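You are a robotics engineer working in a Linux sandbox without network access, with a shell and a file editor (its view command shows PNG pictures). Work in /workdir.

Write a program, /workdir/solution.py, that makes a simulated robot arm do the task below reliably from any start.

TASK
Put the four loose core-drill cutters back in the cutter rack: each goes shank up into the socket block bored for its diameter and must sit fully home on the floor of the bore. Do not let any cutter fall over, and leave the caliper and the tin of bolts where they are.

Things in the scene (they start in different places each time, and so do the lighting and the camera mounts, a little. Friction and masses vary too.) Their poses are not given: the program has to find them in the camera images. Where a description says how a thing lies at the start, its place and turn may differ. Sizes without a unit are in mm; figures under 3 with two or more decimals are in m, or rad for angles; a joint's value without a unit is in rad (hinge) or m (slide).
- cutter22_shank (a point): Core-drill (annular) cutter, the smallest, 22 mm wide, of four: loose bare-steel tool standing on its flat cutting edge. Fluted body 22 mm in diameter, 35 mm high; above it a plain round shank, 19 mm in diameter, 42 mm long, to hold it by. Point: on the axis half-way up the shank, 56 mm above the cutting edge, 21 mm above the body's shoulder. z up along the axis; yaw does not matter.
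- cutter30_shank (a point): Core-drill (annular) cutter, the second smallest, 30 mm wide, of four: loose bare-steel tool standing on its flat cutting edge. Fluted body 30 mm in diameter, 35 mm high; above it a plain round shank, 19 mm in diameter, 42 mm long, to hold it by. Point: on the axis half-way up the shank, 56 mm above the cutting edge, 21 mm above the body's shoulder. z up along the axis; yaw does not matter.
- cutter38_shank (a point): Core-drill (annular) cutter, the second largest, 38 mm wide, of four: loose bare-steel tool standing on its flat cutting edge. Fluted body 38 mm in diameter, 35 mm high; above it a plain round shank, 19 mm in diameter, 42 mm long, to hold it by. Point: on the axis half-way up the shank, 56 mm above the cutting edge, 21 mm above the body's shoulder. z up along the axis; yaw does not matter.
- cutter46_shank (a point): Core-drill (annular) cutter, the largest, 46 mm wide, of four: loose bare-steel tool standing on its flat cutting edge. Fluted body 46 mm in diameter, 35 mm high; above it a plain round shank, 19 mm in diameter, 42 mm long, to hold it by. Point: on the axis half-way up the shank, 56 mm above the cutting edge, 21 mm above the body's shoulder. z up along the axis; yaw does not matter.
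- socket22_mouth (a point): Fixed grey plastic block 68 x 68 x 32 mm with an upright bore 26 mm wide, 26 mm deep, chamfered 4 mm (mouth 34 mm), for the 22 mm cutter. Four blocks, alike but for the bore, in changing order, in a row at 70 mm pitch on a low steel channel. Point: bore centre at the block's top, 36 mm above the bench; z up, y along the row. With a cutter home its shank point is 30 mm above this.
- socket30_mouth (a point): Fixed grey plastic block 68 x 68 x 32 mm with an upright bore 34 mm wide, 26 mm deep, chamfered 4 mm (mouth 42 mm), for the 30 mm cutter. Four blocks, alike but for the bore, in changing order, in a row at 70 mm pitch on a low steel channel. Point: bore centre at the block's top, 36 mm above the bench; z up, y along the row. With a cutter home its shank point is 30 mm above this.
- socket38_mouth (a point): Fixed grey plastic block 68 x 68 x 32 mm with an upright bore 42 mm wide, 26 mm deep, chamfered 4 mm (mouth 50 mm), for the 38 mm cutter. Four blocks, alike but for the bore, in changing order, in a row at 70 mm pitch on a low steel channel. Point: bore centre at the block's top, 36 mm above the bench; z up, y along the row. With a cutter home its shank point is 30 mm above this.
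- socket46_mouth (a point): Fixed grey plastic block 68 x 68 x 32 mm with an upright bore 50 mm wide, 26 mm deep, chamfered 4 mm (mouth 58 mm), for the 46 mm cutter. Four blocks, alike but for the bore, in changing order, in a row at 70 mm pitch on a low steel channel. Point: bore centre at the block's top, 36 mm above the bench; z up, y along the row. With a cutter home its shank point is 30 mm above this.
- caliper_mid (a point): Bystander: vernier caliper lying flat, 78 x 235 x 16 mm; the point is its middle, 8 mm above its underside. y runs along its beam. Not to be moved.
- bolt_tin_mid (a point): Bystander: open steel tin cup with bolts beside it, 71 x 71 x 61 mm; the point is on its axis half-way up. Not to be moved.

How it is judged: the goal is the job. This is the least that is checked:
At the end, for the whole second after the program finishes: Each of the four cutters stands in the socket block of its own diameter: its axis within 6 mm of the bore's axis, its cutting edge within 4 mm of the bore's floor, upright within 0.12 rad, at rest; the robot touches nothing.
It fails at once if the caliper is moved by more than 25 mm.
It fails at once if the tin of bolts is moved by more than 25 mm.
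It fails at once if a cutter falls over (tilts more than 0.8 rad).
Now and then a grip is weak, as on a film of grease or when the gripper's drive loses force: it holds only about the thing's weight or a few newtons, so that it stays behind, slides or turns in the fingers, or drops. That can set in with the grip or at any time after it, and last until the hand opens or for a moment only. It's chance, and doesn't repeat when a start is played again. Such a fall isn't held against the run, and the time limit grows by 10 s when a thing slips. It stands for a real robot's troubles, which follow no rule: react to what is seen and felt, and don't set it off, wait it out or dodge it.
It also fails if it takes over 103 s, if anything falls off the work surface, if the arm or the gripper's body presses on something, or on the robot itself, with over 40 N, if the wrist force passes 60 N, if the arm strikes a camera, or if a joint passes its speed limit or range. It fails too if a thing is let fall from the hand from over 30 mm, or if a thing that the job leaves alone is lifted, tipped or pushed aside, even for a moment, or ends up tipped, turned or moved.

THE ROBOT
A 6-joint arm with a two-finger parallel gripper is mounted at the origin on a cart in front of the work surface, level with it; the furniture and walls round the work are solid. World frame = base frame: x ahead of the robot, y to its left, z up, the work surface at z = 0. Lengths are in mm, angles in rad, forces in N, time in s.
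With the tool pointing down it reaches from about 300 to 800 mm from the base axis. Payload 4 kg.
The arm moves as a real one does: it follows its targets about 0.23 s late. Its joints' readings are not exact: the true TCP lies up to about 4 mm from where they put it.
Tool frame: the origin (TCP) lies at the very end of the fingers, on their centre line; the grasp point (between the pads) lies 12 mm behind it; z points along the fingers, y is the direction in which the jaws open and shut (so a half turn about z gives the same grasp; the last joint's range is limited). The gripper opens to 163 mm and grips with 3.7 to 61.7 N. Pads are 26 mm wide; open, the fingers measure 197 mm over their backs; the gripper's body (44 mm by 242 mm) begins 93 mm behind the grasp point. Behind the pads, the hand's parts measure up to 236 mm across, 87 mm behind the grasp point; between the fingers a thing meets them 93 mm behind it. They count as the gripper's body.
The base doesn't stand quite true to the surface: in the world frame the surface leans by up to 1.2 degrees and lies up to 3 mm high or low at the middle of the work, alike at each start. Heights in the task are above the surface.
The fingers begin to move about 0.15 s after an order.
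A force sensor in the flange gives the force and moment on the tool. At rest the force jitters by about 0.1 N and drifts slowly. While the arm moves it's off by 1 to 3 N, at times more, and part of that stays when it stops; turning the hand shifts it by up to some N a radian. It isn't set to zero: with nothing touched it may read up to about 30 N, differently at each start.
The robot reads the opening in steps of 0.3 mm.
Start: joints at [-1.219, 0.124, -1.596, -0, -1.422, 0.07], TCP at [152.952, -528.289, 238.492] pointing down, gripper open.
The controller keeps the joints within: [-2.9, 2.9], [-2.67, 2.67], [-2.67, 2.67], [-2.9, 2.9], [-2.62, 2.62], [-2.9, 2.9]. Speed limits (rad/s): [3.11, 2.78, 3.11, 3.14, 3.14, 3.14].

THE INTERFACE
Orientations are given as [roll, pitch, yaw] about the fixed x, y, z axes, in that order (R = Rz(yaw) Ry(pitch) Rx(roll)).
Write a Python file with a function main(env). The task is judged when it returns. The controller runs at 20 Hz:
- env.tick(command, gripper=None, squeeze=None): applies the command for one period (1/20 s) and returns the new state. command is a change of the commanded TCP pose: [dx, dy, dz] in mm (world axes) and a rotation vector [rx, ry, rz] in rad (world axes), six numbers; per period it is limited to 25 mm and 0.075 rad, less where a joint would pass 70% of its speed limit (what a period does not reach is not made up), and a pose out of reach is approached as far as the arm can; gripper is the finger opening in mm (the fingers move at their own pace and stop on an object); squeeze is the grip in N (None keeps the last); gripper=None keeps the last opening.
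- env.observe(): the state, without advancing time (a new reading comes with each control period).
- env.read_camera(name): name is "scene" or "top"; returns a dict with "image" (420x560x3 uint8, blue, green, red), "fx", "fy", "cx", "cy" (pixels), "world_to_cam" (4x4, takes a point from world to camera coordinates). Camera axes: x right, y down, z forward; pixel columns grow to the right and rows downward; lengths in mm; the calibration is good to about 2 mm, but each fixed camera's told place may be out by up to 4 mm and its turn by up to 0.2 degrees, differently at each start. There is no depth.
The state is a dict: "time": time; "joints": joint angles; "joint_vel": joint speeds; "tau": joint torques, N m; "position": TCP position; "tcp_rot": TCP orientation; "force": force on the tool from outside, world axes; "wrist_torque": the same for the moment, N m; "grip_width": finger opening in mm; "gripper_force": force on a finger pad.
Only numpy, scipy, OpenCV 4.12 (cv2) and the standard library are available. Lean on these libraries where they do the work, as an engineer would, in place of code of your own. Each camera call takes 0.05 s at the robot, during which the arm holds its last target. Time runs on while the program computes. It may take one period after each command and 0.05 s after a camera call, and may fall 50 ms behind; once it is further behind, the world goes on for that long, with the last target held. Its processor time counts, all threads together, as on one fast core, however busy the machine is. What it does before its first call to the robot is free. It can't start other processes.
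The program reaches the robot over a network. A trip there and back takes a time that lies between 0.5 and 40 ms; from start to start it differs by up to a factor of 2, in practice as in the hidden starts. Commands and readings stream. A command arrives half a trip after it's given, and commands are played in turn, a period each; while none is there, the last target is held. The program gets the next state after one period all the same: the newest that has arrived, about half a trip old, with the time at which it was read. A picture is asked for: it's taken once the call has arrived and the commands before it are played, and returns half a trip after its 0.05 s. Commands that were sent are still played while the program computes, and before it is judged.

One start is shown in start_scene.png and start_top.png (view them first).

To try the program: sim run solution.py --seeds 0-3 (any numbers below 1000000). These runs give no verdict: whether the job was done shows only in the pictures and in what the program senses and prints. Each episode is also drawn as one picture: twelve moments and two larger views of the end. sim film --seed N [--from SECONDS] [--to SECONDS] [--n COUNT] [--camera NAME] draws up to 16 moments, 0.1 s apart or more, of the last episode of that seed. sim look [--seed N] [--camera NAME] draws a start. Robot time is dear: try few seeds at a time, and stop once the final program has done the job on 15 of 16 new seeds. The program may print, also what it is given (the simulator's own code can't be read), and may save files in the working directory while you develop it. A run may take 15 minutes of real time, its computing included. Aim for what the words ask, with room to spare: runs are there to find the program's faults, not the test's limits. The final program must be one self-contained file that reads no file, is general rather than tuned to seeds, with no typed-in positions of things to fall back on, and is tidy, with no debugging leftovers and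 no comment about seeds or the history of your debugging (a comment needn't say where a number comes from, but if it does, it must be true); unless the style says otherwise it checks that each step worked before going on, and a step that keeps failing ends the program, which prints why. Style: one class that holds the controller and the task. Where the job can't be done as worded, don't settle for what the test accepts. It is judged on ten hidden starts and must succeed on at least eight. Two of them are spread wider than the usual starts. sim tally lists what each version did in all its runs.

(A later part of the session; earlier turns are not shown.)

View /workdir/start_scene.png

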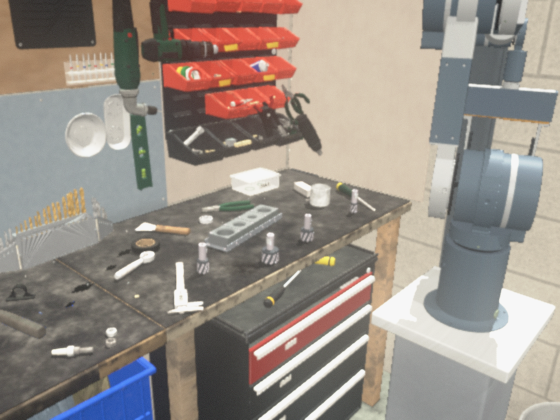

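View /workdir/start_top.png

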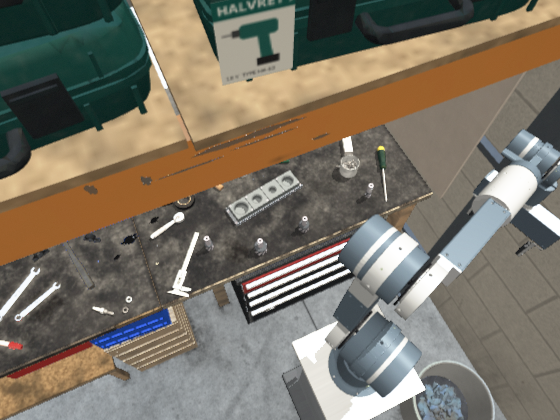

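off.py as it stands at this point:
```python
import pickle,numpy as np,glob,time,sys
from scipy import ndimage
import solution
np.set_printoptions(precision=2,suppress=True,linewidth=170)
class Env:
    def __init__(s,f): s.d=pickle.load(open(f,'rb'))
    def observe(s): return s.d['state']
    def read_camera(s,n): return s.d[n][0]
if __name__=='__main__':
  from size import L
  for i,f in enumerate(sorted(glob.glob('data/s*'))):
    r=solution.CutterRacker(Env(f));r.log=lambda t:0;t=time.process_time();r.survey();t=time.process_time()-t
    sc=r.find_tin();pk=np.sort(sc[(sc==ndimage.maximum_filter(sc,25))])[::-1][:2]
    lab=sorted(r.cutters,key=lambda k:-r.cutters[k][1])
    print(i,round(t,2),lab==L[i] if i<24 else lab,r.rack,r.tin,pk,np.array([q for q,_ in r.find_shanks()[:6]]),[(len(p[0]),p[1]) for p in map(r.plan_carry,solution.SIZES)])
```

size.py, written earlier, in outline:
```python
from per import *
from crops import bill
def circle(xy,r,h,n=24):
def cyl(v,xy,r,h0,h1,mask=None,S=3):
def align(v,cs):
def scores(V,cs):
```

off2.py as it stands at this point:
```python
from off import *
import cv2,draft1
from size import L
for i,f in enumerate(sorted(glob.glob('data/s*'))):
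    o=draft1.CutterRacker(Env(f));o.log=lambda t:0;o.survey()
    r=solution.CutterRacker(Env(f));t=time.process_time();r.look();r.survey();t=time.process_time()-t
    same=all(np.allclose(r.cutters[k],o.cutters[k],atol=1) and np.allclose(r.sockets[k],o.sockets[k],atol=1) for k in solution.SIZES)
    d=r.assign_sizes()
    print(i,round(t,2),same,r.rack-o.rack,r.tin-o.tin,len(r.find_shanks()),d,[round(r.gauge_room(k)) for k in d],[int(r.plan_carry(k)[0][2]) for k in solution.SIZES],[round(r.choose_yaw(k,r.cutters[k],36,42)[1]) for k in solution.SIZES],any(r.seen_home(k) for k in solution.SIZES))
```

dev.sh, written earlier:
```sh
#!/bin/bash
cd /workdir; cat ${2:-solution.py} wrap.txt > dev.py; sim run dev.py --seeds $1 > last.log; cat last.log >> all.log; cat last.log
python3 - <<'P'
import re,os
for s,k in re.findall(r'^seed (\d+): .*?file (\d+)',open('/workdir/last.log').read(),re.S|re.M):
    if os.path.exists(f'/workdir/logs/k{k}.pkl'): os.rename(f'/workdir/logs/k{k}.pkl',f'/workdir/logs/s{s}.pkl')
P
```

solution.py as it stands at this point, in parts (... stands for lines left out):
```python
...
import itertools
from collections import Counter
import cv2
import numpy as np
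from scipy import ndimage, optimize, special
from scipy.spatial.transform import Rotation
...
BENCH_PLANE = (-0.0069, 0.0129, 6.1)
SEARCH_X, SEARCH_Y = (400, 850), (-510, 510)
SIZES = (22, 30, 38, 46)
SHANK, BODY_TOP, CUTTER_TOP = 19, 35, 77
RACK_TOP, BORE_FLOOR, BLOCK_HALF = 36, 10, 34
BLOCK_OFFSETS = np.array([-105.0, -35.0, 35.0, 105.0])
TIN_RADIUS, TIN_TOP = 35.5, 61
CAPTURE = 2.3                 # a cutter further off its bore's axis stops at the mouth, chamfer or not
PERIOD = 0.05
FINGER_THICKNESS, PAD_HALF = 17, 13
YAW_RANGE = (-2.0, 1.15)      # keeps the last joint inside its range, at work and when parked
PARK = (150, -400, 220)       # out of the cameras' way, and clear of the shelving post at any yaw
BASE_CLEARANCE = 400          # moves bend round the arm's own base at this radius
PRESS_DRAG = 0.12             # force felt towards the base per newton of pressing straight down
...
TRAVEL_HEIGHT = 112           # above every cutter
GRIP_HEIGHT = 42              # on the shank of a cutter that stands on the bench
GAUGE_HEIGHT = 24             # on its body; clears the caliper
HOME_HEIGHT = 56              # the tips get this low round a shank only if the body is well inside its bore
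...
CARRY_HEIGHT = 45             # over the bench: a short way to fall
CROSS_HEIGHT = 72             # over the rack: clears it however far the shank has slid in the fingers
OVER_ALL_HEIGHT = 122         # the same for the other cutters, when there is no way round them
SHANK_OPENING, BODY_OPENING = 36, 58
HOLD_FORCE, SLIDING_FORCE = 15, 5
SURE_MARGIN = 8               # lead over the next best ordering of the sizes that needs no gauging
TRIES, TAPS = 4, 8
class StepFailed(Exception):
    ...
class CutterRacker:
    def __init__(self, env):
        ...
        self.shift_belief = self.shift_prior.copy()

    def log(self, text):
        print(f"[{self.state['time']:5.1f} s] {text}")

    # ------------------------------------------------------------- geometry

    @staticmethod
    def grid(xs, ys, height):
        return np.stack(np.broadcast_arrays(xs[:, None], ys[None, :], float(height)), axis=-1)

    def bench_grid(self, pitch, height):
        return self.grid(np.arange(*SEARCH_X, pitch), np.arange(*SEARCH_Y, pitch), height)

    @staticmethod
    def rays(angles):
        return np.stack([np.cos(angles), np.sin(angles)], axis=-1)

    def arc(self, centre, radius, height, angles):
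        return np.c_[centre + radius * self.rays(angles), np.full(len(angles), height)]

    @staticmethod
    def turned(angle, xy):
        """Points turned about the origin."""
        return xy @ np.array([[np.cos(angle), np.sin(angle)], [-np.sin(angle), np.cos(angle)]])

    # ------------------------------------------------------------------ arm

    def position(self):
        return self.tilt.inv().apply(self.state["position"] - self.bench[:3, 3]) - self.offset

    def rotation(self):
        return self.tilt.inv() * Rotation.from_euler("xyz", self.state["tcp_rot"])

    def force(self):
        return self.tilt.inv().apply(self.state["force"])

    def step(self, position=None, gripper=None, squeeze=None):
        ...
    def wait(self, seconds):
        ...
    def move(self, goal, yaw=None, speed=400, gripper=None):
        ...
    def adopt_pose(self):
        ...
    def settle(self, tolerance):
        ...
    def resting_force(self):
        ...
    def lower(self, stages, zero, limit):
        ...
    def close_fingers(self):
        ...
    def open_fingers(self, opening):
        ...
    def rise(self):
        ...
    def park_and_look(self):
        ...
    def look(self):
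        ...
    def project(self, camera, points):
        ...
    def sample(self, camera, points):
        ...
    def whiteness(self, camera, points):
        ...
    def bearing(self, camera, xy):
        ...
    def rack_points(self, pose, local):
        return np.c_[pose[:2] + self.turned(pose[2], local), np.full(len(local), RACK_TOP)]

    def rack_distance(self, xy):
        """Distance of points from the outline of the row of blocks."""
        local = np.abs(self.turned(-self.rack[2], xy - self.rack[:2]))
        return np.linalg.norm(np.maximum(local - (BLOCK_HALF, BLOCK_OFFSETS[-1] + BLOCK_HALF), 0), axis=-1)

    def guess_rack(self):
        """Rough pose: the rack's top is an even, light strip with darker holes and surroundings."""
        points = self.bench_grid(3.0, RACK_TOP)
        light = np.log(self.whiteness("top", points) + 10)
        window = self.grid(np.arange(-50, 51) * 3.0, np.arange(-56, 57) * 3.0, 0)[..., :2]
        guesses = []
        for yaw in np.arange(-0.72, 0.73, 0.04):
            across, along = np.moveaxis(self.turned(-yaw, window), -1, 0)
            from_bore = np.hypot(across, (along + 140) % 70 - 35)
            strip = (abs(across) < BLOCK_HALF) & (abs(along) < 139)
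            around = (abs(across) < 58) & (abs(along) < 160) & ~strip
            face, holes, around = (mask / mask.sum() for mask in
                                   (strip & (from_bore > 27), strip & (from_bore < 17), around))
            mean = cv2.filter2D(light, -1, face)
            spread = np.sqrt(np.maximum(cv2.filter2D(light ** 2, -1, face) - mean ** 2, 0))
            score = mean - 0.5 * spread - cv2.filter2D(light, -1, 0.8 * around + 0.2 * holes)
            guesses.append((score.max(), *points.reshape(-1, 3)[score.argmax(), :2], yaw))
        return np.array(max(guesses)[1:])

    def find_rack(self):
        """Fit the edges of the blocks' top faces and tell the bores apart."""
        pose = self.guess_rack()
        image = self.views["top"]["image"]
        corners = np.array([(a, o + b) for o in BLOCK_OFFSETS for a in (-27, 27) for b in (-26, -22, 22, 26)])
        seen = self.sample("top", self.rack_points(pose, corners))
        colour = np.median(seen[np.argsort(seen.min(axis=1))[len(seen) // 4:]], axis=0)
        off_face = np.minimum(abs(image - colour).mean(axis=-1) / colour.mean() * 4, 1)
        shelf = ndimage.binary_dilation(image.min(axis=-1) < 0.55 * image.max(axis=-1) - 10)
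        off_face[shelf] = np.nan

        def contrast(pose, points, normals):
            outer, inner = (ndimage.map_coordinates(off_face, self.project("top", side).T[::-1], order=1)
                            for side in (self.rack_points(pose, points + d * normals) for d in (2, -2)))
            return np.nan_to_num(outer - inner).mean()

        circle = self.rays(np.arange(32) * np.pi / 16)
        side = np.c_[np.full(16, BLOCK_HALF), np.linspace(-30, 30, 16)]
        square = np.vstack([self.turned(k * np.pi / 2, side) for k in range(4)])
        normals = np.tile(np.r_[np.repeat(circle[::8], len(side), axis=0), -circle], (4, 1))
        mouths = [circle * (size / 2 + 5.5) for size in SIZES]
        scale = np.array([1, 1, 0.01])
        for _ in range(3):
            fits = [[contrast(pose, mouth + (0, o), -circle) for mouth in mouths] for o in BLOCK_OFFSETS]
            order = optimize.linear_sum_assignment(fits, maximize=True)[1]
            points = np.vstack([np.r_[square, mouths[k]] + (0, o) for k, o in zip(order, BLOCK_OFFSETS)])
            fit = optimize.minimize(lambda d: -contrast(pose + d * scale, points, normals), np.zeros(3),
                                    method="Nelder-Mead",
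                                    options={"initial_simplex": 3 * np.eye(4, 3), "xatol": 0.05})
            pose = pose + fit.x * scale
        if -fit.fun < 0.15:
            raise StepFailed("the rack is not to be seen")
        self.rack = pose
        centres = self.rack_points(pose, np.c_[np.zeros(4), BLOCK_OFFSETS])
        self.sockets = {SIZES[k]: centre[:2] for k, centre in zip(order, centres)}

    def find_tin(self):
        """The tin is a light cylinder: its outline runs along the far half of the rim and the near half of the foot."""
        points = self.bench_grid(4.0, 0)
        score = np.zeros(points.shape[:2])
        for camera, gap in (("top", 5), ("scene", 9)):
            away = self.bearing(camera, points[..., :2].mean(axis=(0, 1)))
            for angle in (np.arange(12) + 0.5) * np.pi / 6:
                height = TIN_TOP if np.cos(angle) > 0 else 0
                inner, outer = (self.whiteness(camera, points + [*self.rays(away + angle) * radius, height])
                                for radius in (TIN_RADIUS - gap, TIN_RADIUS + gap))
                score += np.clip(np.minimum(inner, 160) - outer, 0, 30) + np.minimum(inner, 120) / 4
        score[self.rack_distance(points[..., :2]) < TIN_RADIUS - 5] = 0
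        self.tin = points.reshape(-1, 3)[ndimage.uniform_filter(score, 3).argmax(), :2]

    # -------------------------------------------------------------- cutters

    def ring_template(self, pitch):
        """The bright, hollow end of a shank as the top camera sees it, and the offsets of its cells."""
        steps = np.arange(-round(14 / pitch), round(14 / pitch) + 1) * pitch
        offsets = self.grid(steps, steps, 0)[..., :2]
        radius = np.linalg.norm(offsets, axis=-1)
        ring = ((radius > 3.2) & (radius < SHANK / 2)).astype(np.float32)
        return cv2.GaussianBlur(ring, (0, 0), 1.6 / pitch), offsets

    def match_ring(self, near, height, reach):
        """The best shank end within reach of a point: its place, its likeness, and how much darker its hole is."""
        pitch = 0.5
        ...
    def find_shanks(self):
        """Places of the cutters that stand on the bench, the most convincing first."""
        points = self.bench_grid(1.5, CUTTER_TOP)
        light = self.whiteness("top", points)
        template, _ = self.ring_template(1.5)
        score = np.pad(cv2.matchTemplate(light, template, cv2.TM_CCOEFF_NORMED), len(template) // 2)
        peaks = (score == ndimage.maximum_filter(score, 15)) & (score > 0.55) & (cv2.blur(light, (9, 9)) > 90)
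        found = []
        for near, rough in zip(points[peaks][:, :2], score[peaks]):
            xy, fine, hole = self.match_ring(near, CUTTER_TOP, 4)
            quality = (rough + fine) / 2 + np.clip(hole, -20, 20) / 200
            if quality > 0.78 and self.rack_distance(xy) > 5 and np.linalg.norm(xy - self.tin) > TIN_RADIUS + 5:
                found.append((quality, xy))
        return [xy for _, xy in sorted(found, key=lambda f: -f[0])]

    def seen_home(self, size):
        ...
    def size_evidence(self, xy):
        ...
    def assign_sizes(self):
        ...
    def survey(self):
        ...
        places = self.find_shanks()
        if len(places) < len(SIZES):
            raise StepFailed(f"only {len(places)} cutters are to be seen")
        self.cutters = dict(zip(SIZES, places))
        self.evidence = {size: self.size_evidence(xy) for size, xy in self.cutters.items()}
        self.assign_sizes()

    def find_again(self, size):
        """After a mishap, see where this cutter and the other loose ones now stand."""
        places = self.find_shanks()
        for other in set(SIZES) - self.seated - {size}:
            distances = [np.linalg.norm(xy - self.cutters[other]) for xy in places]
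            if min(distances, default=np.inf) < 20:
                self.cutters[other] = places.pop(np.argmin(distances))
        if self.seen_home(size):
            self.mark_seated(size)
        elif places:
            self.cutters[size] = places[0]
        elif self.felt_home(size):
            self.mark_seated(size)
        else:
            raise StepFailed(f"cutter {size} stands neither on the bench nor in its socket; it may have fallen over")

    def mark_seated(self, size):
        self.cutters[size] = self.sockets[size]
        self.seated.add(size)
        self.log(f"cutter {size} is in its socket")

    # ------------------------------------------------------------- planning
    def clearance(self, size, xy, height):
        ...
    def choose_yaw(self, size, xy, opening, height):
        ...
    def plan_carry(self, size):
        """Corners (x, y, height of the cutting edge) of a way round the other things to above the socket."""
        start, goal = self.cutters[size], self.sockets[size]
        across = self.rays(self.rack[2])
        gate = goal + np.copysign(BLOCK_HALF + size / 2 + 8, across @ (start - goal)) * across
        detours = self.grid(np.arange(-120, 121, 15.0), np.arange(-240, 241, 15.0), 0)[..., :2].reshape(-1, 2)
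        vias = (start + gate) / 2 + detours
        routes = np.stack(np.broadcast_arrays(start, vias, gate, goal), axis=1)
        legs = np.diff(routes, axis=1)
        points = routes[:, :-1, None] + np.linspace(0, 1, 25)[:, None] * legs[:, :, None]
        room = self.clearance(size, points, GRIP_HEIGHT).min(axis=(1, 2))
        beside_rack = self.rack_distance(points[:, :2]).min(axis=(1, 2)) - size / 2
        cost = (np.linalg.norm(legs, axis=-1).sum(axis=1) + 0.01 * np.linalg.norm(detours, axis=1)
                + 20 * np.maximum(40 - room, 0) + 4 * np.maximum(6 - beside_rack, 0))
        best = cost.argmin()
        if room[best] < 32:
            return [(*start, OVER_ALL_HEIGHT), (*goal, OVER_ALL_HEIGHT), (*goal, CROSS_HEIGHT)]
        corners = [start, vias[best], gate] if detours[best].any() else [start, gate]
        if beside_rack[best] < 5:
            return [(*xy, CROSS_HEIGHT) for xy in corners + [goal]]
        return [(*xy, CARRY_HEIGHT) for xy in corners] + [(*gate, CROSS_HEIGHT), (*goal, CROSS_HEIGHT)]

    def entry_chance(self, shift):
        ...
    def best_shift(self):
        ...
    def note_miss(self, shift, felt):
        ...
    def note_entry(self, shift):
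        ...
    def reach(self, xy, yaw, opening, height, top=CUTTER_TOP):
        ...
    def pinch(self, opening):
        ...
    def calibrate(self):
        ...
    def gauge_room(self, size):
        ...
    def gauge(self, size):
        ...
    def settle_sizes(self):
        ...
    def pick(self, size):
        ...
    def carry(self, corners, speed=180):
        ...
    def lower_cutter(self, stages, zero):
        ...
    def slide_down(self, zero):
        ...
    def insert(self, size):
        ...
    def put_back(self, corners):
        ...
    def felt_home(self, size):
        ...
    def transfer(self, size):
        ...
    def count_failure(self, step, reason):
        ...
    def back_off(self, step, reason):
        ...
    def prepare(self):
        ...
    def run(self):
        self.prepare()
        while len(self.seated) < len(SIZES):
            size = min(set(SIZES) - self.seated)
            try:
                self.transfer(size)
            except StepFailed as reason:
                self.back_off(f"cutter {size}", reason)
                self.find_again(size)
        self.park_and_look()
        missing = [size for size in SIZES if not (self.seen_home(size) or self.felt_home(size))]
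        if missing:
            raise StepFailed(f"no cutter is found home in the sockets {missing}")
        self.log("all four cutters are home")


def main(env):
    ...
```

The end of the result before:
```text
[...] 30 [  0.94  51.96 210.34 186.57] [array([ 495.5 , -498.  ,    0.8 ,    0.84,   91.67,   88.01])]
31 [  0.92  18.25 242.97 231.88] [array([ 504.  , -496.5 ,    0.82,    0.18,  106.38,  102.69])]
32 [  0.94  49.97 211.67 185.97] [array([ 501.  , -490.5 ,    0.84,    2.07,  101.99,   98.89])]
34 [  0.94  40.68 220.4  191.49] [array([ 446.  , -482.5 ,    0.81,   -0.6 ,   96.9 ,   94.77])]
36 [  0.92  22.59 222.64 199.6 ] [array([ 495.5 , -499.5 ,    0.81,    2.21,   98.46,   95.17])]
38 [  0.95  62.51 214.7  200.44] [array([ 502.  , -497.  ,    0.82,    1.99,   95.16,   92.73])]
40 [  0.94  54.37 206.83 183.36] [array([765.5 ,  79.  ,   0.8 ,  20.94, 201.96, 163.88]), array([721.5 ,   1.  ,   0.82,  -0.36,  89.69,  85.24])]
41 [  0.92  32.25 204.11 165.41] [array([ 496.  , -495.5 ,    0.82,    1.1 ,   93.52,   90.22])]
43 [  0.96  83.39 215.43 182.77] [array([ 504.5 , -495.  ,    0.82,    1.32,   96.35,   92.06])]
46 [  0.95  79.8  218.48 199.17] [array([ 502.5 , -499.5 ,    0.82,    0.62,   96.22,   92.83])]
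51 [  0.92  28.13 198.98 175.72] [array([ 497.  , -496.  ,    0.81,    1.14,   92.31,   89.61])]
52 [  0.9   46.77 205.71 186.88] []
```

```bash
cd /workdir; python3 - <<'E'
s=open('solution.py').read()
s=s.replace('''        peaks = (score == ndimage.maximum_filter(score, 15)) & (score > 0.55) & (cv2.blur(light, (9, 9)) > 90)
''','''        bright = cv2.blur(light, (9, 9)) > 1.9 * np.median(light)
        peaks = (score == ndimage.maximum_filter(score, 15)) & (score > 0.55) & bright
''')
a=s.index('    def find_again');b=s.index('    def mark_seated')
s=s[:a]+'''    def find_again(self, size, hand):
        """See where the loose cutters stand after a mishap with this one, which the hand had at the given place."""
        places = self.find_shanks()

        def claim(near, reach):
            distances = [np.linalg.norm(xy - near) for xy in places]
            return places.pop(np.argmin(distances)) if min(distances, default=reach) < reach else None

        for other in set(SIZES) - self.seated - {size}:
            place = claim(self.cutters[other], 20)
            if place is not None:
                self.cutters[other] = place
        place = claim(hand, 130)
        if place is not None and not self.seen_home(size):
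            self.cutters[size] = place
        elif self.seen_home(size) or (np.linalg.norm(hand - self.sockets[size]) < 15 and self.felt_home(size)):
            self.mark_seated(size)
        else:
            raise StepFailed(f"cutter {size} stands neither on the bench nor in its socket; it may have fallen over")

'''+s[b:]
s=s.replace('''                self.back_off(f"cutter {size}", reason)
                self.find_again(size)
''','''                hand = self.position()[:2]
                self.back_off(f"cutter {size}", reason)
                self.find_again(size, hand)
''')
a=s.index('        across = self.rays(self.rack[2])');b=s.index('        legs = np.diff(routes')
s=s[:a]+'''        # A route runs over the bench by way of one corner to a gate beside the rack, and from there over the rack.
        gates = [goal + self.turned(self.rack[2], np.array([side * (BLOCK_HALF + size / 2 + 8), along]))
                 for side in (-1, 1) for along in (-40, 0, 40)]
        detours = self.grid(np.arange(-120, 121, 20.0), np.arange(-200, 201, 20.0), 0)[..., :2].reshape(-1, 2)
        gates, detours = np.repeat(gates, len(detours), axis=0), np.tile(detours, (len(gates), 1))
        vias = (start + gates) / 2 + detours
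        routes = np.stack(np.broadcast_arrays(start, vias, gates, goal), axis=1)
'''+s[b:]
s=s.replace('''        cost = (np.linalg.norm(legs, axis=-1).sum(axis=1) + 0.01 * np.linalg.norm(detours, axis=1)
                + 20 * np.maximum(40 - room, 0) + 4 * np.maximum(6 - beside_rack, 0))
        best = cost.argmin()
''','''        cost = (np.linalg.norm(legs, axis=-1) @ (1, 1, 3) + 30 * detours.any(axis=1)
                + 20 * np.maximum(40 - room, 0) + 4 * np.maximum(6 - beside_rack, 0))
        best = cost.argmin()
        gate = gates[best]
''')
open('solution.py','w').write(s)
E
cat > stress.py <<'E'
from off import *
import cv2,copy
S=solution;rng=np.random.default_rng(0);H=[];ratio=[]
from collections import Counter
bad=Counter()
for i,f in enumerate(sorted(glob.glob('data/s*'))):
    r=S.CutterRacker(Env(f));r.log=lambda t:0;r.look();r.survey()
    base=dict(r.cutters);socks=dict(r.sockets);tin=r.tin;n=len(r.find_shanks())
    med=np.median(r.whiteness('top',r.bench_grid(3.,77)));ratio.append(min(r.whiteness('top',r.grid(c[0]+np.arange(-6,7.),c[1]+np.arange(-6,7.),77)).mean() for c in base.values())/med)
    if n!=4: print(i,'shanks',n)
    for k in S.SIZES:
        t=time.process_time();p=r.plan_carry(k);t=time.process_time()-t;H.append((int(p[0][2]),len(p)));r.mark_seated(k)
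    for mode in('dark','bright','shelf8','shelf20','noise'):
        e=Env(f)
        for cam in('top','scene'):
            im=e.d[cam][0]['image'].astype('f')
            if mode=='dark': im*=.6
            if mode=='bright': im*=1.25
            if mode=='noise': im=cv2.GaussianBlur(im,(0,0),.5)+rng.normal(0,4,im.shape)
            if mode.startswith('shelf') and cam=='top':
                x=max(s[0] for s in socks.values())+34-int(mode[5:])
                if max(c[0] for c in base.values())+40<x:
                    P=r.project('top',np.array([[x,-600,36],[x,600,36],[x+300,600,36],[x+300,-600,36.]]))
                    m=cv2.fillConvexPoly(np.zeros(im.shape[:2],'u1'),(P*16).astype('i4'),1,shift=4);im[m>0]=(40,95,150)
            e.d[cam][0]['image']=np.clip(im,0,255).astype('u1')
        q=S.CutterRacker(e);q.look()
        try: q.survey()
        except S.StepFailed as x: print(i,mode,x);continue
        dc=max(np.linalg.norm(q.cutters[k]-base[k]) for k in S.SIZES);ds=max(np.linalg.norm(q.sockets[k]-socks[k]) for k in S.SIZES);dt=np.linalg.norm(q.tin-tin)
        if dc>1.6 or ds>1.5 or dt>12: print(i,mode,round(dc,1),round(ds,1),round(dt),q.assign_sizes())
print(Counter(H),min(ratio),t)
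E
python3 stress.py
```

```text
0 shelf8 0.0 1.6 0 set()
0 shelf20 0.0 210.1 0 set()
1 shelf20 0.0 1.7 4 set()
2 shelf8 the rack is not to be seen
2 shelf20 the rack is not to be seen
3 shelf8 0.0 2.3 0 set()
3 shelf20 the rack is not to be seen
5 shelf20 0.0 2.4 0 set()
6 shelf8 0.0 1.5 0 set()
6 shelf20 the rack is not to be seen
7 dark 0.0 0.0 761 set()
7 shelf8 0.0 1.8 6 set()
7 shelf20 0.0 1.9 4 set()
8 shelf8 0.0 2.0 0 set()
9 shelf8 0.0 1.0 819 set()
9 shelf20 0.0 1.3 819 set()
10 shelf20 0.0 1.9 0 set()
11 shelf8 0.0 1.6 4 set()
11 shelf20 0.0 215.4 0 set()
12 shelf20 0.0 1.8 0 set()
13 shelf8 0.0 1.8 4 set()
13 shelf20 0.0 1.6 4 set()
14 shanks 5
14 shelf20 the rack is not to be seen
16 shelf8 0.0 1.6 0 set()
16 shelf20 the rack is not to be seen
17 shelf20 the rack is not to be seen
18 shelf8 0.0 1.7 0 set()
18 shelf20 0.0 2.2 0 set()
20 shelf8 0.0 210.7 4 {22, 30}
20 shelf20 the rack is not to be seen
20 noise 59.9 0.6 0 {46, 30, 38, 22}
22 dark 0.0 0.0 775 set()
22 shelf8 0.0 0.8 781 set()
22 shelf20 the rack is not to be seen
23 shelf20 0.0 1.5 0 set()
24 dark 0.0 0.0 802 set()
24 shelf8 0.0 1.6 4 set()
24 shelf20 the rack is not to be seen
25 shelf8 0.0 1.6 0 set()
25 shelf20 the rack is not to be seen
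27 shelf8 0.0 1.9 0 set()
27 shelf20 the rack is not to be seen
28 shanks 5
29 shelf20 0.0 1.8 0 set()
30 shelf20 the rack is not to be seen
31 shelf20 the rack is not to be seen
33 bright 0.5 0.0 842 set()
33 shelf8 0.0 1.8 4 set()
33 shelf20 0.0 1.5 4 set()
34 shelf20 the rack is not to be seen
35 shelf20 0.0 1.7 0 set()
37 shelf8 0.0 2.4 0 set()
37 shelf20 the rack is not to be seen
38 shelf20 the rack is not to be seen
39 shelf8 0.0 1.5 0 set()
39 shelf20 the rack is not to be seen
40 shanks 5
40 shelf8 0.0 1.7 0 set()
40 shelf20 0.0 1.8 0 set()
41 shelf8 0.0 1.7 4 set()
41 shelf20 0.0 2.0 0 set()
43 shelf8 0.0 1.7 0 set()
45 shelf8 0.0 1.9 4 set()
46 dark 0.0 0.0 780 set()
46 shelf8 0.0 1.5 0 set()
46 shelf20 the rack is not to be seen
47 shelf8 0.0 1.7 0 set()
47 shelf20 0.0 1.9 4 set()
49 shelf8 0.0 1.9 0 set()
49 shelf20 the rack is not to be seen
50 shelf20 the rack is not to be seen
51 shelf8 0.0 2.0 0 set()
51 shelf20 0.0 1.7 0 set()
52 shelf8 the rack is not to be seen
52 shelf20 the rack is not to be seen
54 shelf8 0.0 1.1 736 set()
54 shelf20 the rack is not to be seen
Counter({(45, 4): 185, (45, 5): 33, (72, 3): 5, (72, 4): 1}) 2.368464 0.013822596000011345
```

```bash
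cd /workdir; python3 - <<'E'
s=open('solution.py').read()
a=s.index('    def guess_rack');b=s.index('        guesses = []')
s=s[:a]+'''    @staticmethod
    def is_shelf(colours):
        """The orange shelf, which can hide the rack's far side from the top camera."""
        return (colours[..., 0] < 0.55 * colours[..., 2] - 10) & (colours[..., 1] > 0.4 * colours[..., 2])

    def guess_rack(self):
        """Rough pose: the rack's top is an even, light strip with darker holes and surroundings."""
        points = self.bench_grid(3.0, RACK_TOP)
        colours = self.sample("top", points)
        light = np.log(colours.min(axis=-1) + 10)
        visible = 1 - ndimage.binary_dilation(self.is_shelf(colours)).astype(np.float32)

        def mean_over(values, mask):
            kernel = mask / mask.sum()
            share = cv2.filter2D(visible, -1, kernel)
            return cv2.filter2D(values * visible, -1, kernel) / np.where(share > 0.4, share, np.nan)

        window = self.grid(np.arange(-50, 51) * 3.0, np.arange(-56, 57) * 3.0, 0)[..., :2]
'''+s[b:]
a=s.index('            face, holes, around = (');b=s.index('        return np.array(max(guesses)')
s=s[:a]+'''            face, holes = strip & (from_bore > 27), strip & (from_bore < 17)
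            mean = mean_over(light, face)
            spread = np.sqrt(abs(mean_over(light ** 2, face) - mean ** 2))
            score = np.nan_to_num(mean - spread - 0.8 * mean_over(light, around) - 0.2 * mean_over(light, holes))
            guesses.append((score.max(), *points.reshape(-1, 3)[score.argmax(), :2], yaw))
'''+s[b:]
s=s.replace('''        shelf = ndimage.binary_dilation(image.min(axis=-1) < 0.55 * image.max(axis=-1) - 10)
        off_face[shelf] = np.nan
''','''        off_face[ndimage.binary_dilation(self.is_shelf(image))] = np.nan
''')
s=s.replace("side = np.c_[np.full(16, BLOCK_HALF), np.linspace(-30, 30, 16)]","side = np.c_[np.full(16, BLOCK_HALF - 1.2), np.linspace(-30, 30, 16)]     # blur eats into the face")
a=s.index('    def find_tin');b=s.index('    # -------------------------------------------------------------- cutters')
s=s[:a]+'''    def find_tin(self):
        """The tin is a cylinder that is light all over in both views, with darker bench round its outline."""
        points = self.bench_grid(4.0, 0)
        scores = []
        for camera, gap in (("top", 5), ("scene", 9)):
            away = self.bearing(camera, points[..., :2].mean(axis=(0, 1)))
            bench = np.median(self.whiteness(camera, points))
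            inside, steps = [], []
            for angle in (np.arange(12) + 0.5) * np.pi / 6:
                height = TIN_TOP if np.cos(angle) > 0 else 0      # the far half of the rim, the near half of the foot
                middle, inner, outer = (
                    np.clip(self.whiteness(camera, points + [*self.rays(away + angle) * radius, z]) / bench, 1, 1.9)
                    for radius, z in ((22, TIN_TOP / 2), (TIN_RADIUS - gap, height), (TIN_RADIUS + gap, height)))
                inside += [middle, inner]
                steps.append(inner - outer)
            scores.append(np.mean(inside, axis=0) - np.std(inside, axis=0) + 0.5 * np.mean(steps, axis=0))
        score = np.min(scores, axis=0) + np.sum(scores, axis=0)
        score[self.rack_distance(points[..., :2]) < TIN_RADIUS - 5] = 0
        self.tin = points.reshape(-1, 3)[score.argmax(), :2]
        return score,points

'''+s[b:]
open('solution.py','w').write(s)
E
cat > tin.py <<'E'
from off import *
o=[]
for i,f in enumerate(sorted(glob.glob('data/s*'))):
    r=solution.CutterRacker(Env(f));r.look();t=time.process_time();r.survey();t=time.process_time()-t;sc,p=r.find_tin()
    far=np.linalg.norm(p[...,:2]-r.tin,axis=-1)>60;o.append((i,sc.max(),sc[far].max(),*p[far][sc[far].argmax()][:2],*r.tin,t))
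o=np.array(o);print(o[np.argsort(o[:,1]-o[:,2])][:8])
E
python3 tin.py; python3 stress.py
```

```text
[[   5.      4.64    4.24  504.    450.    648.   -326.      0.89]
 [   7.      4.56    4.11  480.    438.    664.   -306.      0.87]
 [  15.      4.72    4.22  500.    450.    624.   -342.      0.89]
 [  46.      4.53    4.02  500.    418.    640.   -358.      0.91]
 [  22.      4.8     4.24  496.    422.    660.   -350.      0.88]
 [   2.      5.02    4.41  400.   -506.    632.   -338.      0.9 ]
 [  24.      4.96    4.33  508.    466.    660.   -322.      0.9 ]
 [  49.      4.84    4.18  512.    470.    656.   -306.      0.91]]
2 shelf20 0.0 0.8 26 set()
9 shelf8 0.0 0.1 818 set()
9 shelf20 0.0 0.4 818 set()
14 shanks 5
20 shelf20 0.0 0.4 271 {22, 30}
20 noise 59.9 0.1 0 {46, 30, 38, 22}
22 shelf8 0.0 0.2 789 set()
22 shelf20 0.0 0.5 789 set()
24 shelf20 0.0 0.5 803 set()
28 shanks 5
32 shelf8 0.0 0.2 46 set()
32 shelf20 0.0 0.5 62 set()
40 shanks 5
49 shelf20 0.0 1.1 789 set()
50 bright 0.5 149.5 0 {22, 30}
50 shelf8 0.0 149.6 0 set()
50 shelf20 0.0 149.6 6 set()
50 noise 0.7 209.6 0 {46, 22, 38, 30}
52 shelf8 0.0 203.0 0 {22, 30}
Counter({(45, 4): 186, (45, 5): 32, (72, 3): 5, (72, 4): 1}) 2.368464 0.013156335000019226
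```

```bash
cd /workdir; cat > bore.py <<'E'
from off import *
import cv2
from size import margin
S=solution;ims=[];M={};TM={}
for i,f in enumerate(sorted(glob.glob('data/s*'))):
    r=S.CutterRacker(Env(f));r.look();r.survey()
    loc=r.grid(np.arange(45,-45,-.5),np.arange(150,-150,-.5),0)[...,:2]
    if i in(50,52,23,20,45,10): 
        im=r.sample('top',r.rack_points(r.rack,loc.reshape(-1,2)).reshape(loc.shape[:2]+(3,)));ims.append(np.clip((im-50)*2,0,255).astype('u1'))
    ang=np.arange(48)*np.pi/24
    def prof(c,rad): return r.sample('top',r.arc(c,rad,36,ang)).mean(-1)
    res={}
    for k in S.SIZES:
        c=r.sockets[k];face=np.median(prof(c,31))
        for th in(.03,.05,.08,.12,.25):
            off=lambda rad:np.minimum(abs(prof(c,rad)-face)/face/th,1).mean()
            for a,b in((3.5,7.5),(2,8),(2,9),(0,8)):
                res.setdefault((th,a,b),[]).append([off(d/2+a)-off(d/2+b) for d in S.SIZES])
        g=lambda rad:(prof(c,rad)/face)
        e=np.array([np.sqrt(abs(g(d/2+1)-g(d/2+7))).mean()-0*np.sqrt(abs(g(d/2+8)-1)).mean() for d in S.SIZES]);res.setdefault('g',[]).append(e)
        e=np.array([np.sqrt(abs(g(d/2+2)-1)).mean()-np.sqrt(abs(g(d/2+8)-1)).mean() for d in S.SIZES]);res.setdefault('h',[]).append(e)
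    for k,v in res.items(): M.setdefault(k,[]).append(margin(np.array(v),S.SIZES))
    P=r.bench_grid(4.,0);T={}
    for camera,gap in(("top",5),("scene",9)):
        away=r.bearing(camera,P[...,:2].mean(axis=(0,1)));bench=np.median(r.whiteness(camera,P));A=[]
        for angle in (np.arange(12)+.5)*np.pi/6:
            h=61 if np.cos(angle)>0 else 0
            A.append([r.whiteness(camera,P+[*r.rays(away+angle)*rad,z])/bench for rad,z in((22,30),(35.5-gap,h),(35.5+gap,h))])
        T[camera]=np.array(A)
    far=(np.linalg.norm(P[...,:2]-r.tin,axis=-1)>60)&(r.rack_distance(P[...,:2])>30);near=np.linalg.norm(P[...,:2]-r.tin,axis=-1)<12
    for cl in(1.4,1.6,1.9):
      for w in(.5,1,2):
        for sd in(1,2):
            sc=[]
            for A in T.values():
                A=np.clip(A,1,cl);ins=A[:,:2].reshape(24,*A.shape[2:]);sc.append((ins.mean(0)-1-sd*ins.std(0)+w*(A[:,1]-A[:,2]).mean(0))/(cl-1)/(1+w))
            for nm,x in(('ms',(np.min(sc,0)+np.sum(sc,0))/3),('s',np.mean(sc,0))): TM.setdefault((cl,w,sd,nm),[]).append(x[near].max()-x[far].max())
for k,v in M.items(): print(k,np.argsort(v)[:3],np.sort(v)[:3],round(np.median(v),2))
for k,v in sorted(TM.items(),key=lambda a:-min(a[1]))[:8]: print(k,np.sort(v)[:3],round(np.median(v),2))
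print(min(TM[(1.9,.5,1,'ms')]))
cv2.imwrite('z.png',np.vstack([np.hstack(ims[:2]),np.hstack(ims[2:4]),np.hstack(ims[4:])]))
E
python3 bore.py
```

View /workdir/z.png

```text
(0.03, 3.5, 7.5) [44  7 16] [-2.07 -1.74 -1.74] -1.28
(0.03, 2, 8) [44  7 16] [-1.84 -1.84 -1.71] -1.2
(0.03, 2, 9) [ 7 32  6] [-1.04 -0.92 -0.91] -0.4
(0.03, 0, 8) [ 7 44 47] [-2.   -1.88 -1.85] -1.36
(0.05, 3.5, 7.5) [44 42  7] [-1.7  -1.46 -1.28] -0.68
(0.05, 2, 8) [44  7  6] [-1.54 -1.4  -1.34] -0.84
(0.05, 2, 9) [ 6  7 32] [-0.55 -0.54 -0.45] -0.08
(0.05, 0, 8) [44  7 32] [-1.59 -1.52 -1.51] -1.02
(0.08, 3.5, 7.5) [42 23 44] [-0.57 -0.46 -0.38] 0.25
(0.08, 2, 8) [44 42  6] [-0.75 -0.66 -0.65] -0.18
(0.08, 2, 9) [50  7  6] [-0.07 -0.05 -0.01] 0.29
(0.08, 0, 8) [12 44  6] [-0.89 -0.89 -0.87] -0.44
(0.12, 3.5, 7.5) [50 23 45] [-0.12  0.11  0.25] 0.7
(0.12, 2, 8) [50 42 23] [-0.17 -0.1  -0.02] 0.43
(0.12, 2, 9) [50 55 52] [-0.04  0.3   0.31] 0.51
(0.12, 0, 8) [ 6 32 12] [-0.35 -0.35 -0.33] -0.04
(0.25, 3.5, 7.5) [50 10  0] [-0.1   0.26  0.26] 0.54
(0.25, 2, 8) [50  2 52] [-0.01  0.27  0.36] 0.57
(0.25, 2, 9) [50  2  0] [-0.02  0.27  0.31] 0.52
(0.25, 0, 8) [50 52 23] [-0.09  0.26  0.28] 0.39
g [50 32  8] [-0.12  0.01  0.01] 0.06
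h [50 40 23] [-0.01  0.08  0.09] 0.15
(1.6, 1, 2, 's') [0.24 0.27 0.27] 0.54
(1.6, 0.5, 1, 's') [0.21 0.22 0.22] 0.42
(1.6, 0.5, 2, 's') [0.21 0.24 0.24] 0.57
(1.4, 1, 2, 's') [0.19 0.26 0.29] 0.57
(1.4, 0.5, 2, 's') [0.19 0.24 0.26] 0.58
(1.4, 1, 2, 'ms') [0.18 0.23 0.23] 0.58
(1.4, 0.5, 2, 'ms') [0.17 0.21 0.28] 0.61
(1.6, 0.5, 2, 'ms') [0.17 0.2  0.21] 0.59
0.09770405
```

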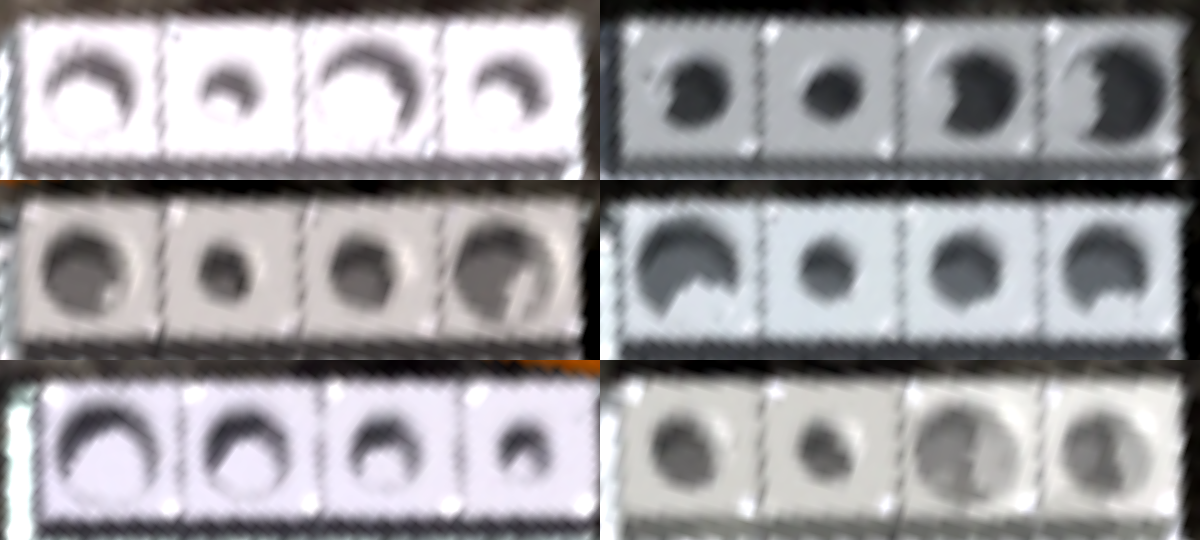

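```bash
cd /workdir; python3 - <<'E'
s=open('solution.py').read()
a=s.index('        scale = np.array([1, 1, 0.01])');b=s.index('        centres = self.rack_points(pose')
s=s[:a]+'''        scale = np.array([1, 1, 0.01])

        def refine(pose):
            for _ in range(2):
                fits = [[contrast(pose, mouth + (0, o), -circle) for mouth in mouths] for o in BLOCK_OFFSETS]
                order = optimize.linear_sum_assignment(fits, maximize=True)[1]
                points = np.vstack([np.r_[square, mouths[k]] + (0, o) for k, o in zip(order, BLOCK_OFFSETS)])
                fit = optimize.minimize(lambda d: -contrast(pose + d * scale, points, normals), np.zeros(3),
                                        method="Nelder-Mead",
                                        options={"initial_simplex": 3 * np.eye(4, 3), "xatol": 0.05})
                pose = pose + fit.x * scale
            return -fit.fun, pose, order

        along_row = np.r_[self.rays(guess[2] + np.pi / 2), 0]
        quality, pose, order = max((refine(guess + d * along_row) for d in range(-15, 16, 5)), key=lambda r: r[0])
        if quality < 0.15:
            raise StepFailed("the rack is not to be seen")
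        self.rack = pose
'''+s[b:]
s=s.replace("        pose = self.guess_rack()\n","        guess = self.guess_rack()\n").replace("self.rack_points(pose, corners))","self.rack_points(guess, corners))")
s=s.replace("/ bench, 1, 1.9)","/ bench, 1, 1.6)")
s=s.replace("        scores = []\n        for camera, gap","        score = np.zeros(points.shape[:2])\n        for camera, gap")
s=s.replace('''            scores.append(np.mean(inside, axis=0) - np.std(inside, axis=0) + 0.5 * np.mean(steps, axis=0))
        score = np.min(scores, axis=0) + np.sum(scores, axis=0)
''','''            score += np.mean(inside, axis=0) - 2 * np.std(inside, axis=0) + np.mean(steps, axis=0)
''').replace("        return score,points\n","")
open('solution.py','w').write(s)
E
python3 stress.py; python3 off2.py | awk '{print}' | cut -c1-75
```

```text
0 shelf20 0.0 0.4 23 set()
2 shelf20 0.0 0.9 29 set()
9 shelf8 0.0 0.1 26 set()
9 shelf20 0.0 0.4 23 set()
14 shanks 5
20 shelf20 0.0 0.5 271 {22, 30}
20 noise 59.9 0.1 4 {46, 30, 38, 22}
22 shelf8 0.0 0.2 798 set()
22 shelf20 0.0 0.5 794 set()
28 shanks 5
40 shanks 5
Counter({(45, 4): 185, (45, 5): 33, (72, 3): 5, (72, 4): 1}) 2.368464 0.014084625999998934
0 1.02 True [ 0.21  0.01 -0.  ] [ 1. -6.] 4 set() [] [45, 45, 45, 45] [164,
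1 1.06 True [ 0.19 -0.01 -0.  ] [ 4. -3.] 4 set() [] [45, 45, 45, 45] [74, 
2 0.98 True [ 0.21 -0.12 -0.  ] [ 4. -1.] 4 set() [] [45, 45, 72, 45] [19, 
3 0.97 True [ 0.29 -0.03 -0.  ] [8. 1.] 4 set() [] [45, 45, 45, 45] [46, 18
4 1.0 True [ 0.42 -0.11  0.  ] [ 24. -26.] 4 set() [] [45, 45, 45, 45] [61,
5 1.01 True [0.14 0.07 0.  ] [ 35. -26.] 4 set() [] [45, 45, 45, 45] [62, 1
6 1.01 True [0.11 0.04 0.  ] [6. 1.] 4 set() [] [45, 72, 45, 45] [99, 19, 9
7 1.0 True [ 0.28 -0.03 -0.  ] [6. 0.] 4 set() [] [45, 45, 45, 45] [43, 143
8 1.03 True [ 0.11 -0.03 -0.  ] [ 8. -3.] 4 set() [] [45, 45, 45, 45] [209,
9 1.0 True [-0.03 -0.09  0.  ] [ 37. -28.] 4 set() [] [72, 45, 45, 72] [74,
10 1.0 True [ 0.24 -0.06 -0.  ] [9. 1.] 4 set() [] [45, 45, 45, 45] [32, 32
11 1.0 True [ 0.13 -0.2   0.  ] [ 7. -5.] 4 set() [] [45, 45, 45, 45] [42, 
12 0.99 True [ 0.22  0.08 -0.  ] [ 4. -3.] 4 set() [] [45, 45, 45, 45] [135
13 1.0 True [0.12 0.01 0.  ] [ 5. -4.] 4 set() [] [45, 45, 45, 45] [57, 99,
14 1.0 True [ 0.25 -0.13 -0.  ] [6. 2.] 5 set() [] [45, 45, 45, 45] [31, 31
15 1.02 True [0.22 0.13 0.  ] [ 5. -3.] 4 set() [] [45, 45, 45, 45] [85, 93
16 1.01 True [0.1  0.17 0.  ] [ 5. -2.] 4 set() [] [45, 45, 45, 45] [102, 6
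17 1.04 True [ 0.1   0.06 -0.  ] [4. 1.] 4 set() [] [45, 45, 45, 45] [72, 1
18 1.02 True [ 0.41 -0.03 -0.  ] [ 6. -2.] 4 set() [] [45, 45, 45, 45] [92,
19 1.02 True [ 0.18  0.03 -0.  ] [ 27. -21.] 4 set() [] [45, 45, 45, 45] [1
20 1.03 True [-0.2  -0.02  0.  ] [ 7. -4.] 4 {22, 30} [28, 32] [45, 45, 45,
21 1.04 True [ 0.25 -0.    0.  ] [ 6. -2.] 4 set() [] [45, 45, 45, 45] [108
22 1.01 True [0.07 0.05 0.  ] [ 4. -5.] 4 set() [] [45, 45, 45, 45] [78, 64
23 1.01 True [ 0.11 -0.05  0.  ] [ 4. -7.] 4 set() [] [45, 45, 45, 45] [104
24 1.02 True [-0.03 -0.02 -0.  ] [ 5. -1.] 4 set() [] [45, 45, 45, 45] [89,
25 1.04 True [0.02 0.02 0.  ] [ 31. -29.] 4 set() [] [45, 45, 45, 45] [73, 
26 1.02 True [0.48 0.07 0.  ] [7. 0.] 4 set() [] [45, 45, 45, 45] [78, 115,
27 1.0 True [0.09 0.   0.  ] [5. 0.] 4 set() [] [45, 45, 45, 72] [128, 127,
28 0.99 True [ 0.08  0.09 -0.  ] [4. 1.] 5 set() [] [45, 45, 45, 45] [77, 1
29 1.0 True [0.3  0.06 0.  ] [ 8. -7.] 4 set() [] [45, 45, 45, 45] [63, 194
30 1.02 True [ 0.04  0.   -0.  ] [ 3. -4.] 4 set() [] [45, 45, 45, 45] [41,
31 1.0 True [-0.09  0.09 -0.  ] [ 6. -1.] 4 {38, 46, 22} [50, 22, 76] [45, 
32 1.0 True [0.39 0.07 0.  ] [ 30. -28.] 4 set() [] [72, 45, 45, 72] [46, 4
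33 1.04 True [ 0.08 -0.01  0.  ] [ 2. -1.] 4 set() [] [45, 45, 45, 45] [134
34 1.05 True [-0.01  0.32  0.  ] [ 2. -1.] 4 set() [] [45, 45, 45, 45] [119
35 1.02 True [ 0.33 -0.01 -0.  ] [ 4. -1.] 4 set() [] [45, 45, 45, 45] [42,
36 1.0 True [ 0.34 -0.04 -0.  ] [ 4. -2.] 4 set() [] [45, 45, 45, 72] [177,
37 1.0 True [ 0.42 -0.02  0.  ] [6. 1.] 4 set() [] [45, 45, 45, 72] [18, 46
38 1.0 True [0.25 0.12 0.  ] [ 29. -24.] 4 set() [] [45, 45, 45, 45] [175, 
39 0.99 True [ 0.17 -0.03 -0.  ] [ 7. -4.] 4 set() [] [45, 45, 45, 45] [20,
40 0.98 True [ 0.41 -0.03  0.  ] [ 6. -1.] 5 set() [] [45, 45, 45, 45] [72,
41 1.0 True [ 0.16  0.03 -0.  ] [ 7. -6.] 4 set() [] [45, 45, 45, 45] [25, 
42 1.0 True [ 0.11  0.04 -0.  ] [ 8. -2.] 4 set() [] [45, 45, 45, 45] [56, 
43 1.0 True [ 0.29 -0.08  0.  ] [ 0. -1.] 4 set() [] [45, 45, 45, 45] [85, 
44 1.0 True [0.06 0.08 0.  ] [ 5. -8.] 4 set() [] [45, 45, 45, 45] [54, 101
45 0.99 True [-0.05 -0.05 -0.  ] [ 5. -2.] 4 set() [] [45, 45, 45, 45] [90,
46 1.0 True [ 0.31 -0.07  0.  ] [ 7. -4.] 4 set() [] [45, 45, 45, 45] [27, 
47 0.99 True [ 0.36  0.07 -0.  ] [6. 0.] 4 set() [] [45, 45, 45, 45] [125, 
48 1.0 True [-0.16  0.2  -0.  ] [ 6. -2.] 4 set() [] [45, 45, 45, 45] [69, 
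49 0.99 True [0.18 0.03 0.  ] [ 4. -1.] 4 set() [] [45, 45, 45, 45] [59, 85
50 1.01 True [ 0.19 -0.08 -0.  ] [ 9. -5.] 4 set() [] [45, 45, 45, 45] [92,
51 0.98 True [0.51 0.07 0.  ] [2. 1.] 4 set() [] [45, 45, 45, 45] [19, 107,
52 0.99 True [-0.01  0.1   0.  ] [ 1. -6.] 4 {22, 30} [18, 27] [45, 45, 45,
53 0.96 True [0.18 0.11 0.  ] [5. 3.] 4 set() [] [45, 45, 45, 72] [72, 111,
54 0.98 True [ 0.15 -0.1  -0.  ] [ 1. -8.] 4 set() [] [45, 45, 45, 45] [100
55 0.98 True [ 0.08  0.23 -0.  ] [ 31. -22.] 4 set() [] [45, 45, 45, 45] [1
```

```bash
cd /workdir; for s in 4 52 26 20; do ./dev.sh $s; done
```

```text
seed 4: ran (69.28 s, 1.23 s of it while the program computed)
  peaks (forces smoothed over 0.04 s; joint_speed as a share of its limit): {'wrist_N': 11.51, 'joint_speed': 0.4}
  printed:
    file 770680
    [ 14.8 s] the arm reads +10.0, -2.5 mm from the camera
    [ 25.9 s] cutter 22 is in its socket
    [ 39.0 s] cutter 30 is in its socket
    [ 50.4 s] cutter 38 is in its socket
    [ 64.1 s] cutter 46 is in its socket
    [ 67.3 s] all four cutters are home
seed 4 drawn, picture: /workdir/pics/film_75_4.png
1 run
seed 52: ran (73.08 s, 1.11 s of it while the program computed)
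  peaks (forces smoothed over 0.04 s; joint_speed as a share of its limit): {'wrist_N': 11.73, 'joint_speed': 0.4}
  printed:
    file 187092
    [ 14.3 s] the arm reads +3.5, +0.0 mm from the camera
    [ 20.9 s] the cutter taken for 22 mm gauges 21.4 mm
    [ 31.3 s] cutter 22 is in its socket
    [ 42.9 s] cutter 30 is in its socket
    [ 54.2 s] cutter 38 is in its socket
    [ 68.2 s] cutter 46 is in its socket
    [ 71.1 s] all four cutters are home
seed 52 drawn, picture: /workdir/pics/film_76_52.png
1 run
seed 26: ran (67.28 s, 1.12 s of it while the program computed)
  peaks (forces smoothed over 0.04 s; joint_speed as a share of its limit): {'wrist_N': 17.87, 'joint_speed': 0.4}
  printed:
    file 342200
    [ 14.9 s] the arm reads +8.0, -5.0 mm from the camera
    [ 26.3 s] cutter 22 is in its socket
    [ 38.0 s] cutter 30 is in its socket
    [ 48.9 s] cutter 38 is in its socket
    [ 62.8 s] cutter 46 is in its socket
    [ 65.3 s] all four cutters are home
seed 26 drawn, picture: /workdir/pics/film_77_26.png
1 run
seed 20: ran (72.19 s, 1.22 s of it while the program computed)
  peaks (forces smoothed over 0.04 s; joint_speed as a share of its limit): {'wrist_N': 14.58, 'joint_speed': 0.49}
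  printed:
    file 688934
    [ 14.8 s] the arm reads +3.0, +3.5 mm from the camera
    [ 21.0 s] the cutter taken for 30 mm gauges 29.5 mm
    [ 32.6 s] cutter 22 is in its socket
    [ 43.6 s] cutter 30 is in its socket
    [ 55.8 s] cutter 38 is in its socket
    [ 67.5 s] cutter 46 is in its socket
    [ 70.2 s] all four cutters are home
seed 20 drawn, picture: /workdir/pics/film_78_20.png
1 run
```

View /workdir/pics/film_77_26.png

```bash
cd /workdir; cat solution.py > exp.py; cat >> exp.py <<'E'

class Exp(CutterRacker):
    """Fault injection: rack seen in the wrong place; shank slid in the fingers."""
    def prepare(self):
        super().prepare()
        for k in SIZES: self.sockets[k] = self.sockets[k] + (3.5, -4.0)
    def pick(self, size):
        super().pick(size)
        if size in (30, 46):
            self.holding = False; self.open_fingers(24); self.move(self.target + (0, 0, 26 if size == 46 else 14), speed=60); self.settle(1)
            self.close_fingers(); self.holding = True
    def seen_home(self, size):
        print(size, self.match_ring(self.sockets[size], 87, 8)[0] - self.sockets[size] + (3.5, -4.0))
        _, l, h = self.match_ring(self.sockets[size] - (3.5, -4.0), 87, 5); return l > .6 and h > 10
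CutterRacker = Exp
E
./dev.sh 8 exp.py
```

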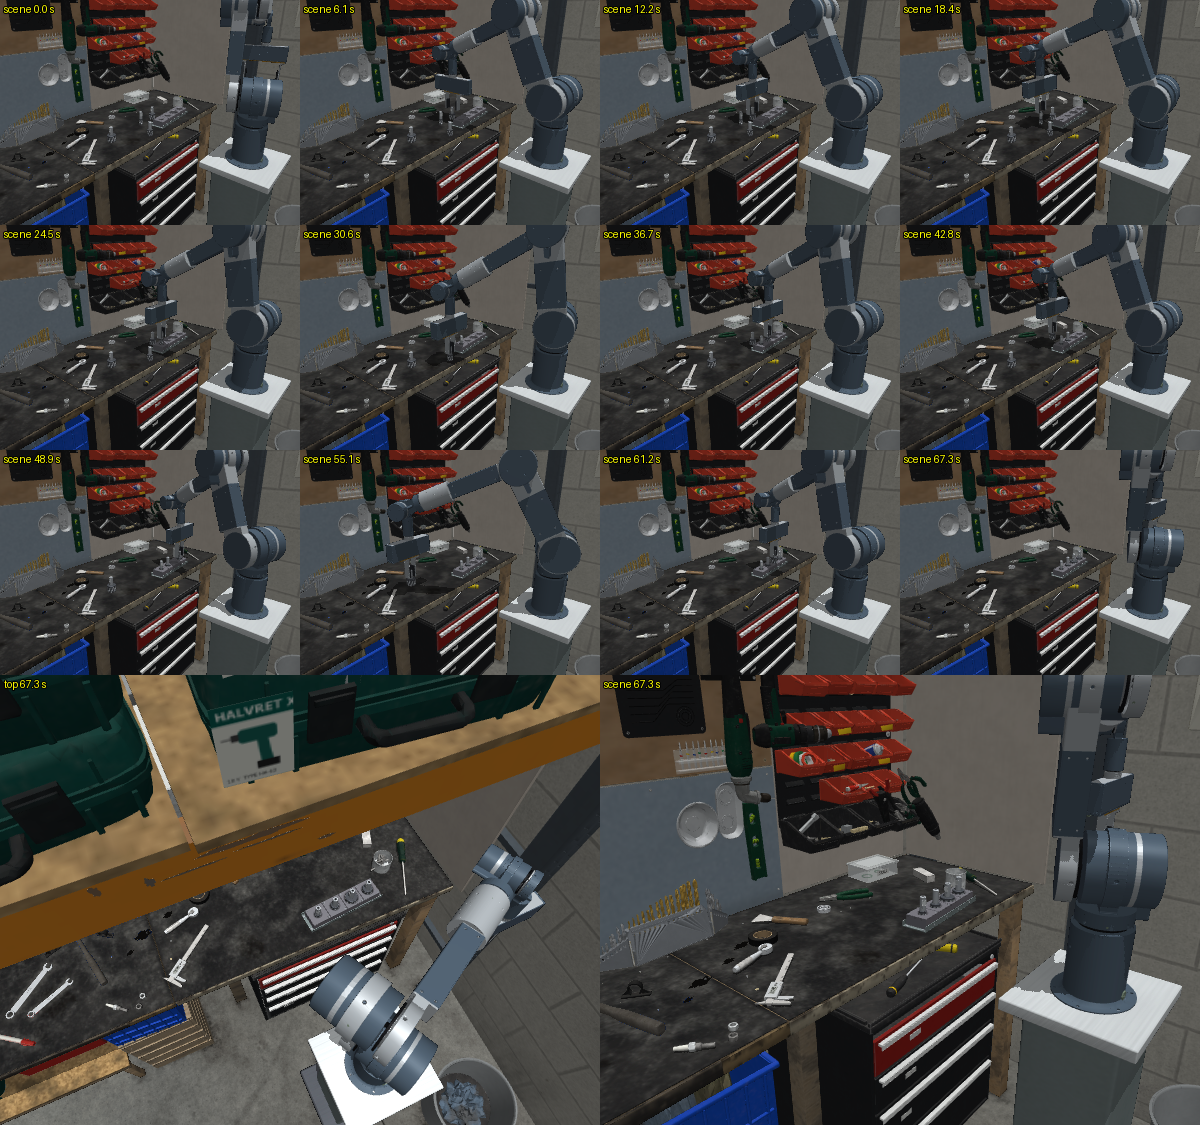

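```text
seed 8: ran (85.95 s, 1.22 s of it while the program computed)
  peaks (forces smoothed over 0.04 s; joint_speed as a share of its limit): {'wrist_N': 24.67, 'joint_speed': 0.4}
  printed:
    file 25479
    [ 15.1 s] the arm reads +4.0, -1.0 mm from the camera
    [ 25.8 s] cutter 22 meets the rim at +0.0, +0.0 mm
    [ 28.0 s] cutter 22 meets the rim at -1.0, +2.0 mm
    [ 30.4 s] cutter 22 meets the rim at -2.5, +0.0 mm
    [ 32.4 s] cutter 22 stops 26 mm high; sliding the fingers down its shank
    [ 34.1 s] cutter 22 meets the rim at +2.0, +3.0 mm
    [ 37.9 s] cutter 22 is in its socket
    [ 50.8 s] cutter 30 stops 13 mm high; sliding the fingers down its shank
    [ 53.3 s] cutter 30 is in its socket
    [ 65.2 s] cutter 38 is in its socket
    [ 75.6 s] cutter 46 stops 50 mm high; sliding the fingers down its shank
    [ 80.7 s] cutter 46 is in its socket
    22 [-0.5 -0.5]
    30 [2.  0.5]
    38 [1. 0.]
    46 [-1.5  0.5]
    [ 84.0 s] all four cutters are home
seed 8 drawn, picture: /workdir/pics/film_79_8.png
1 run
```

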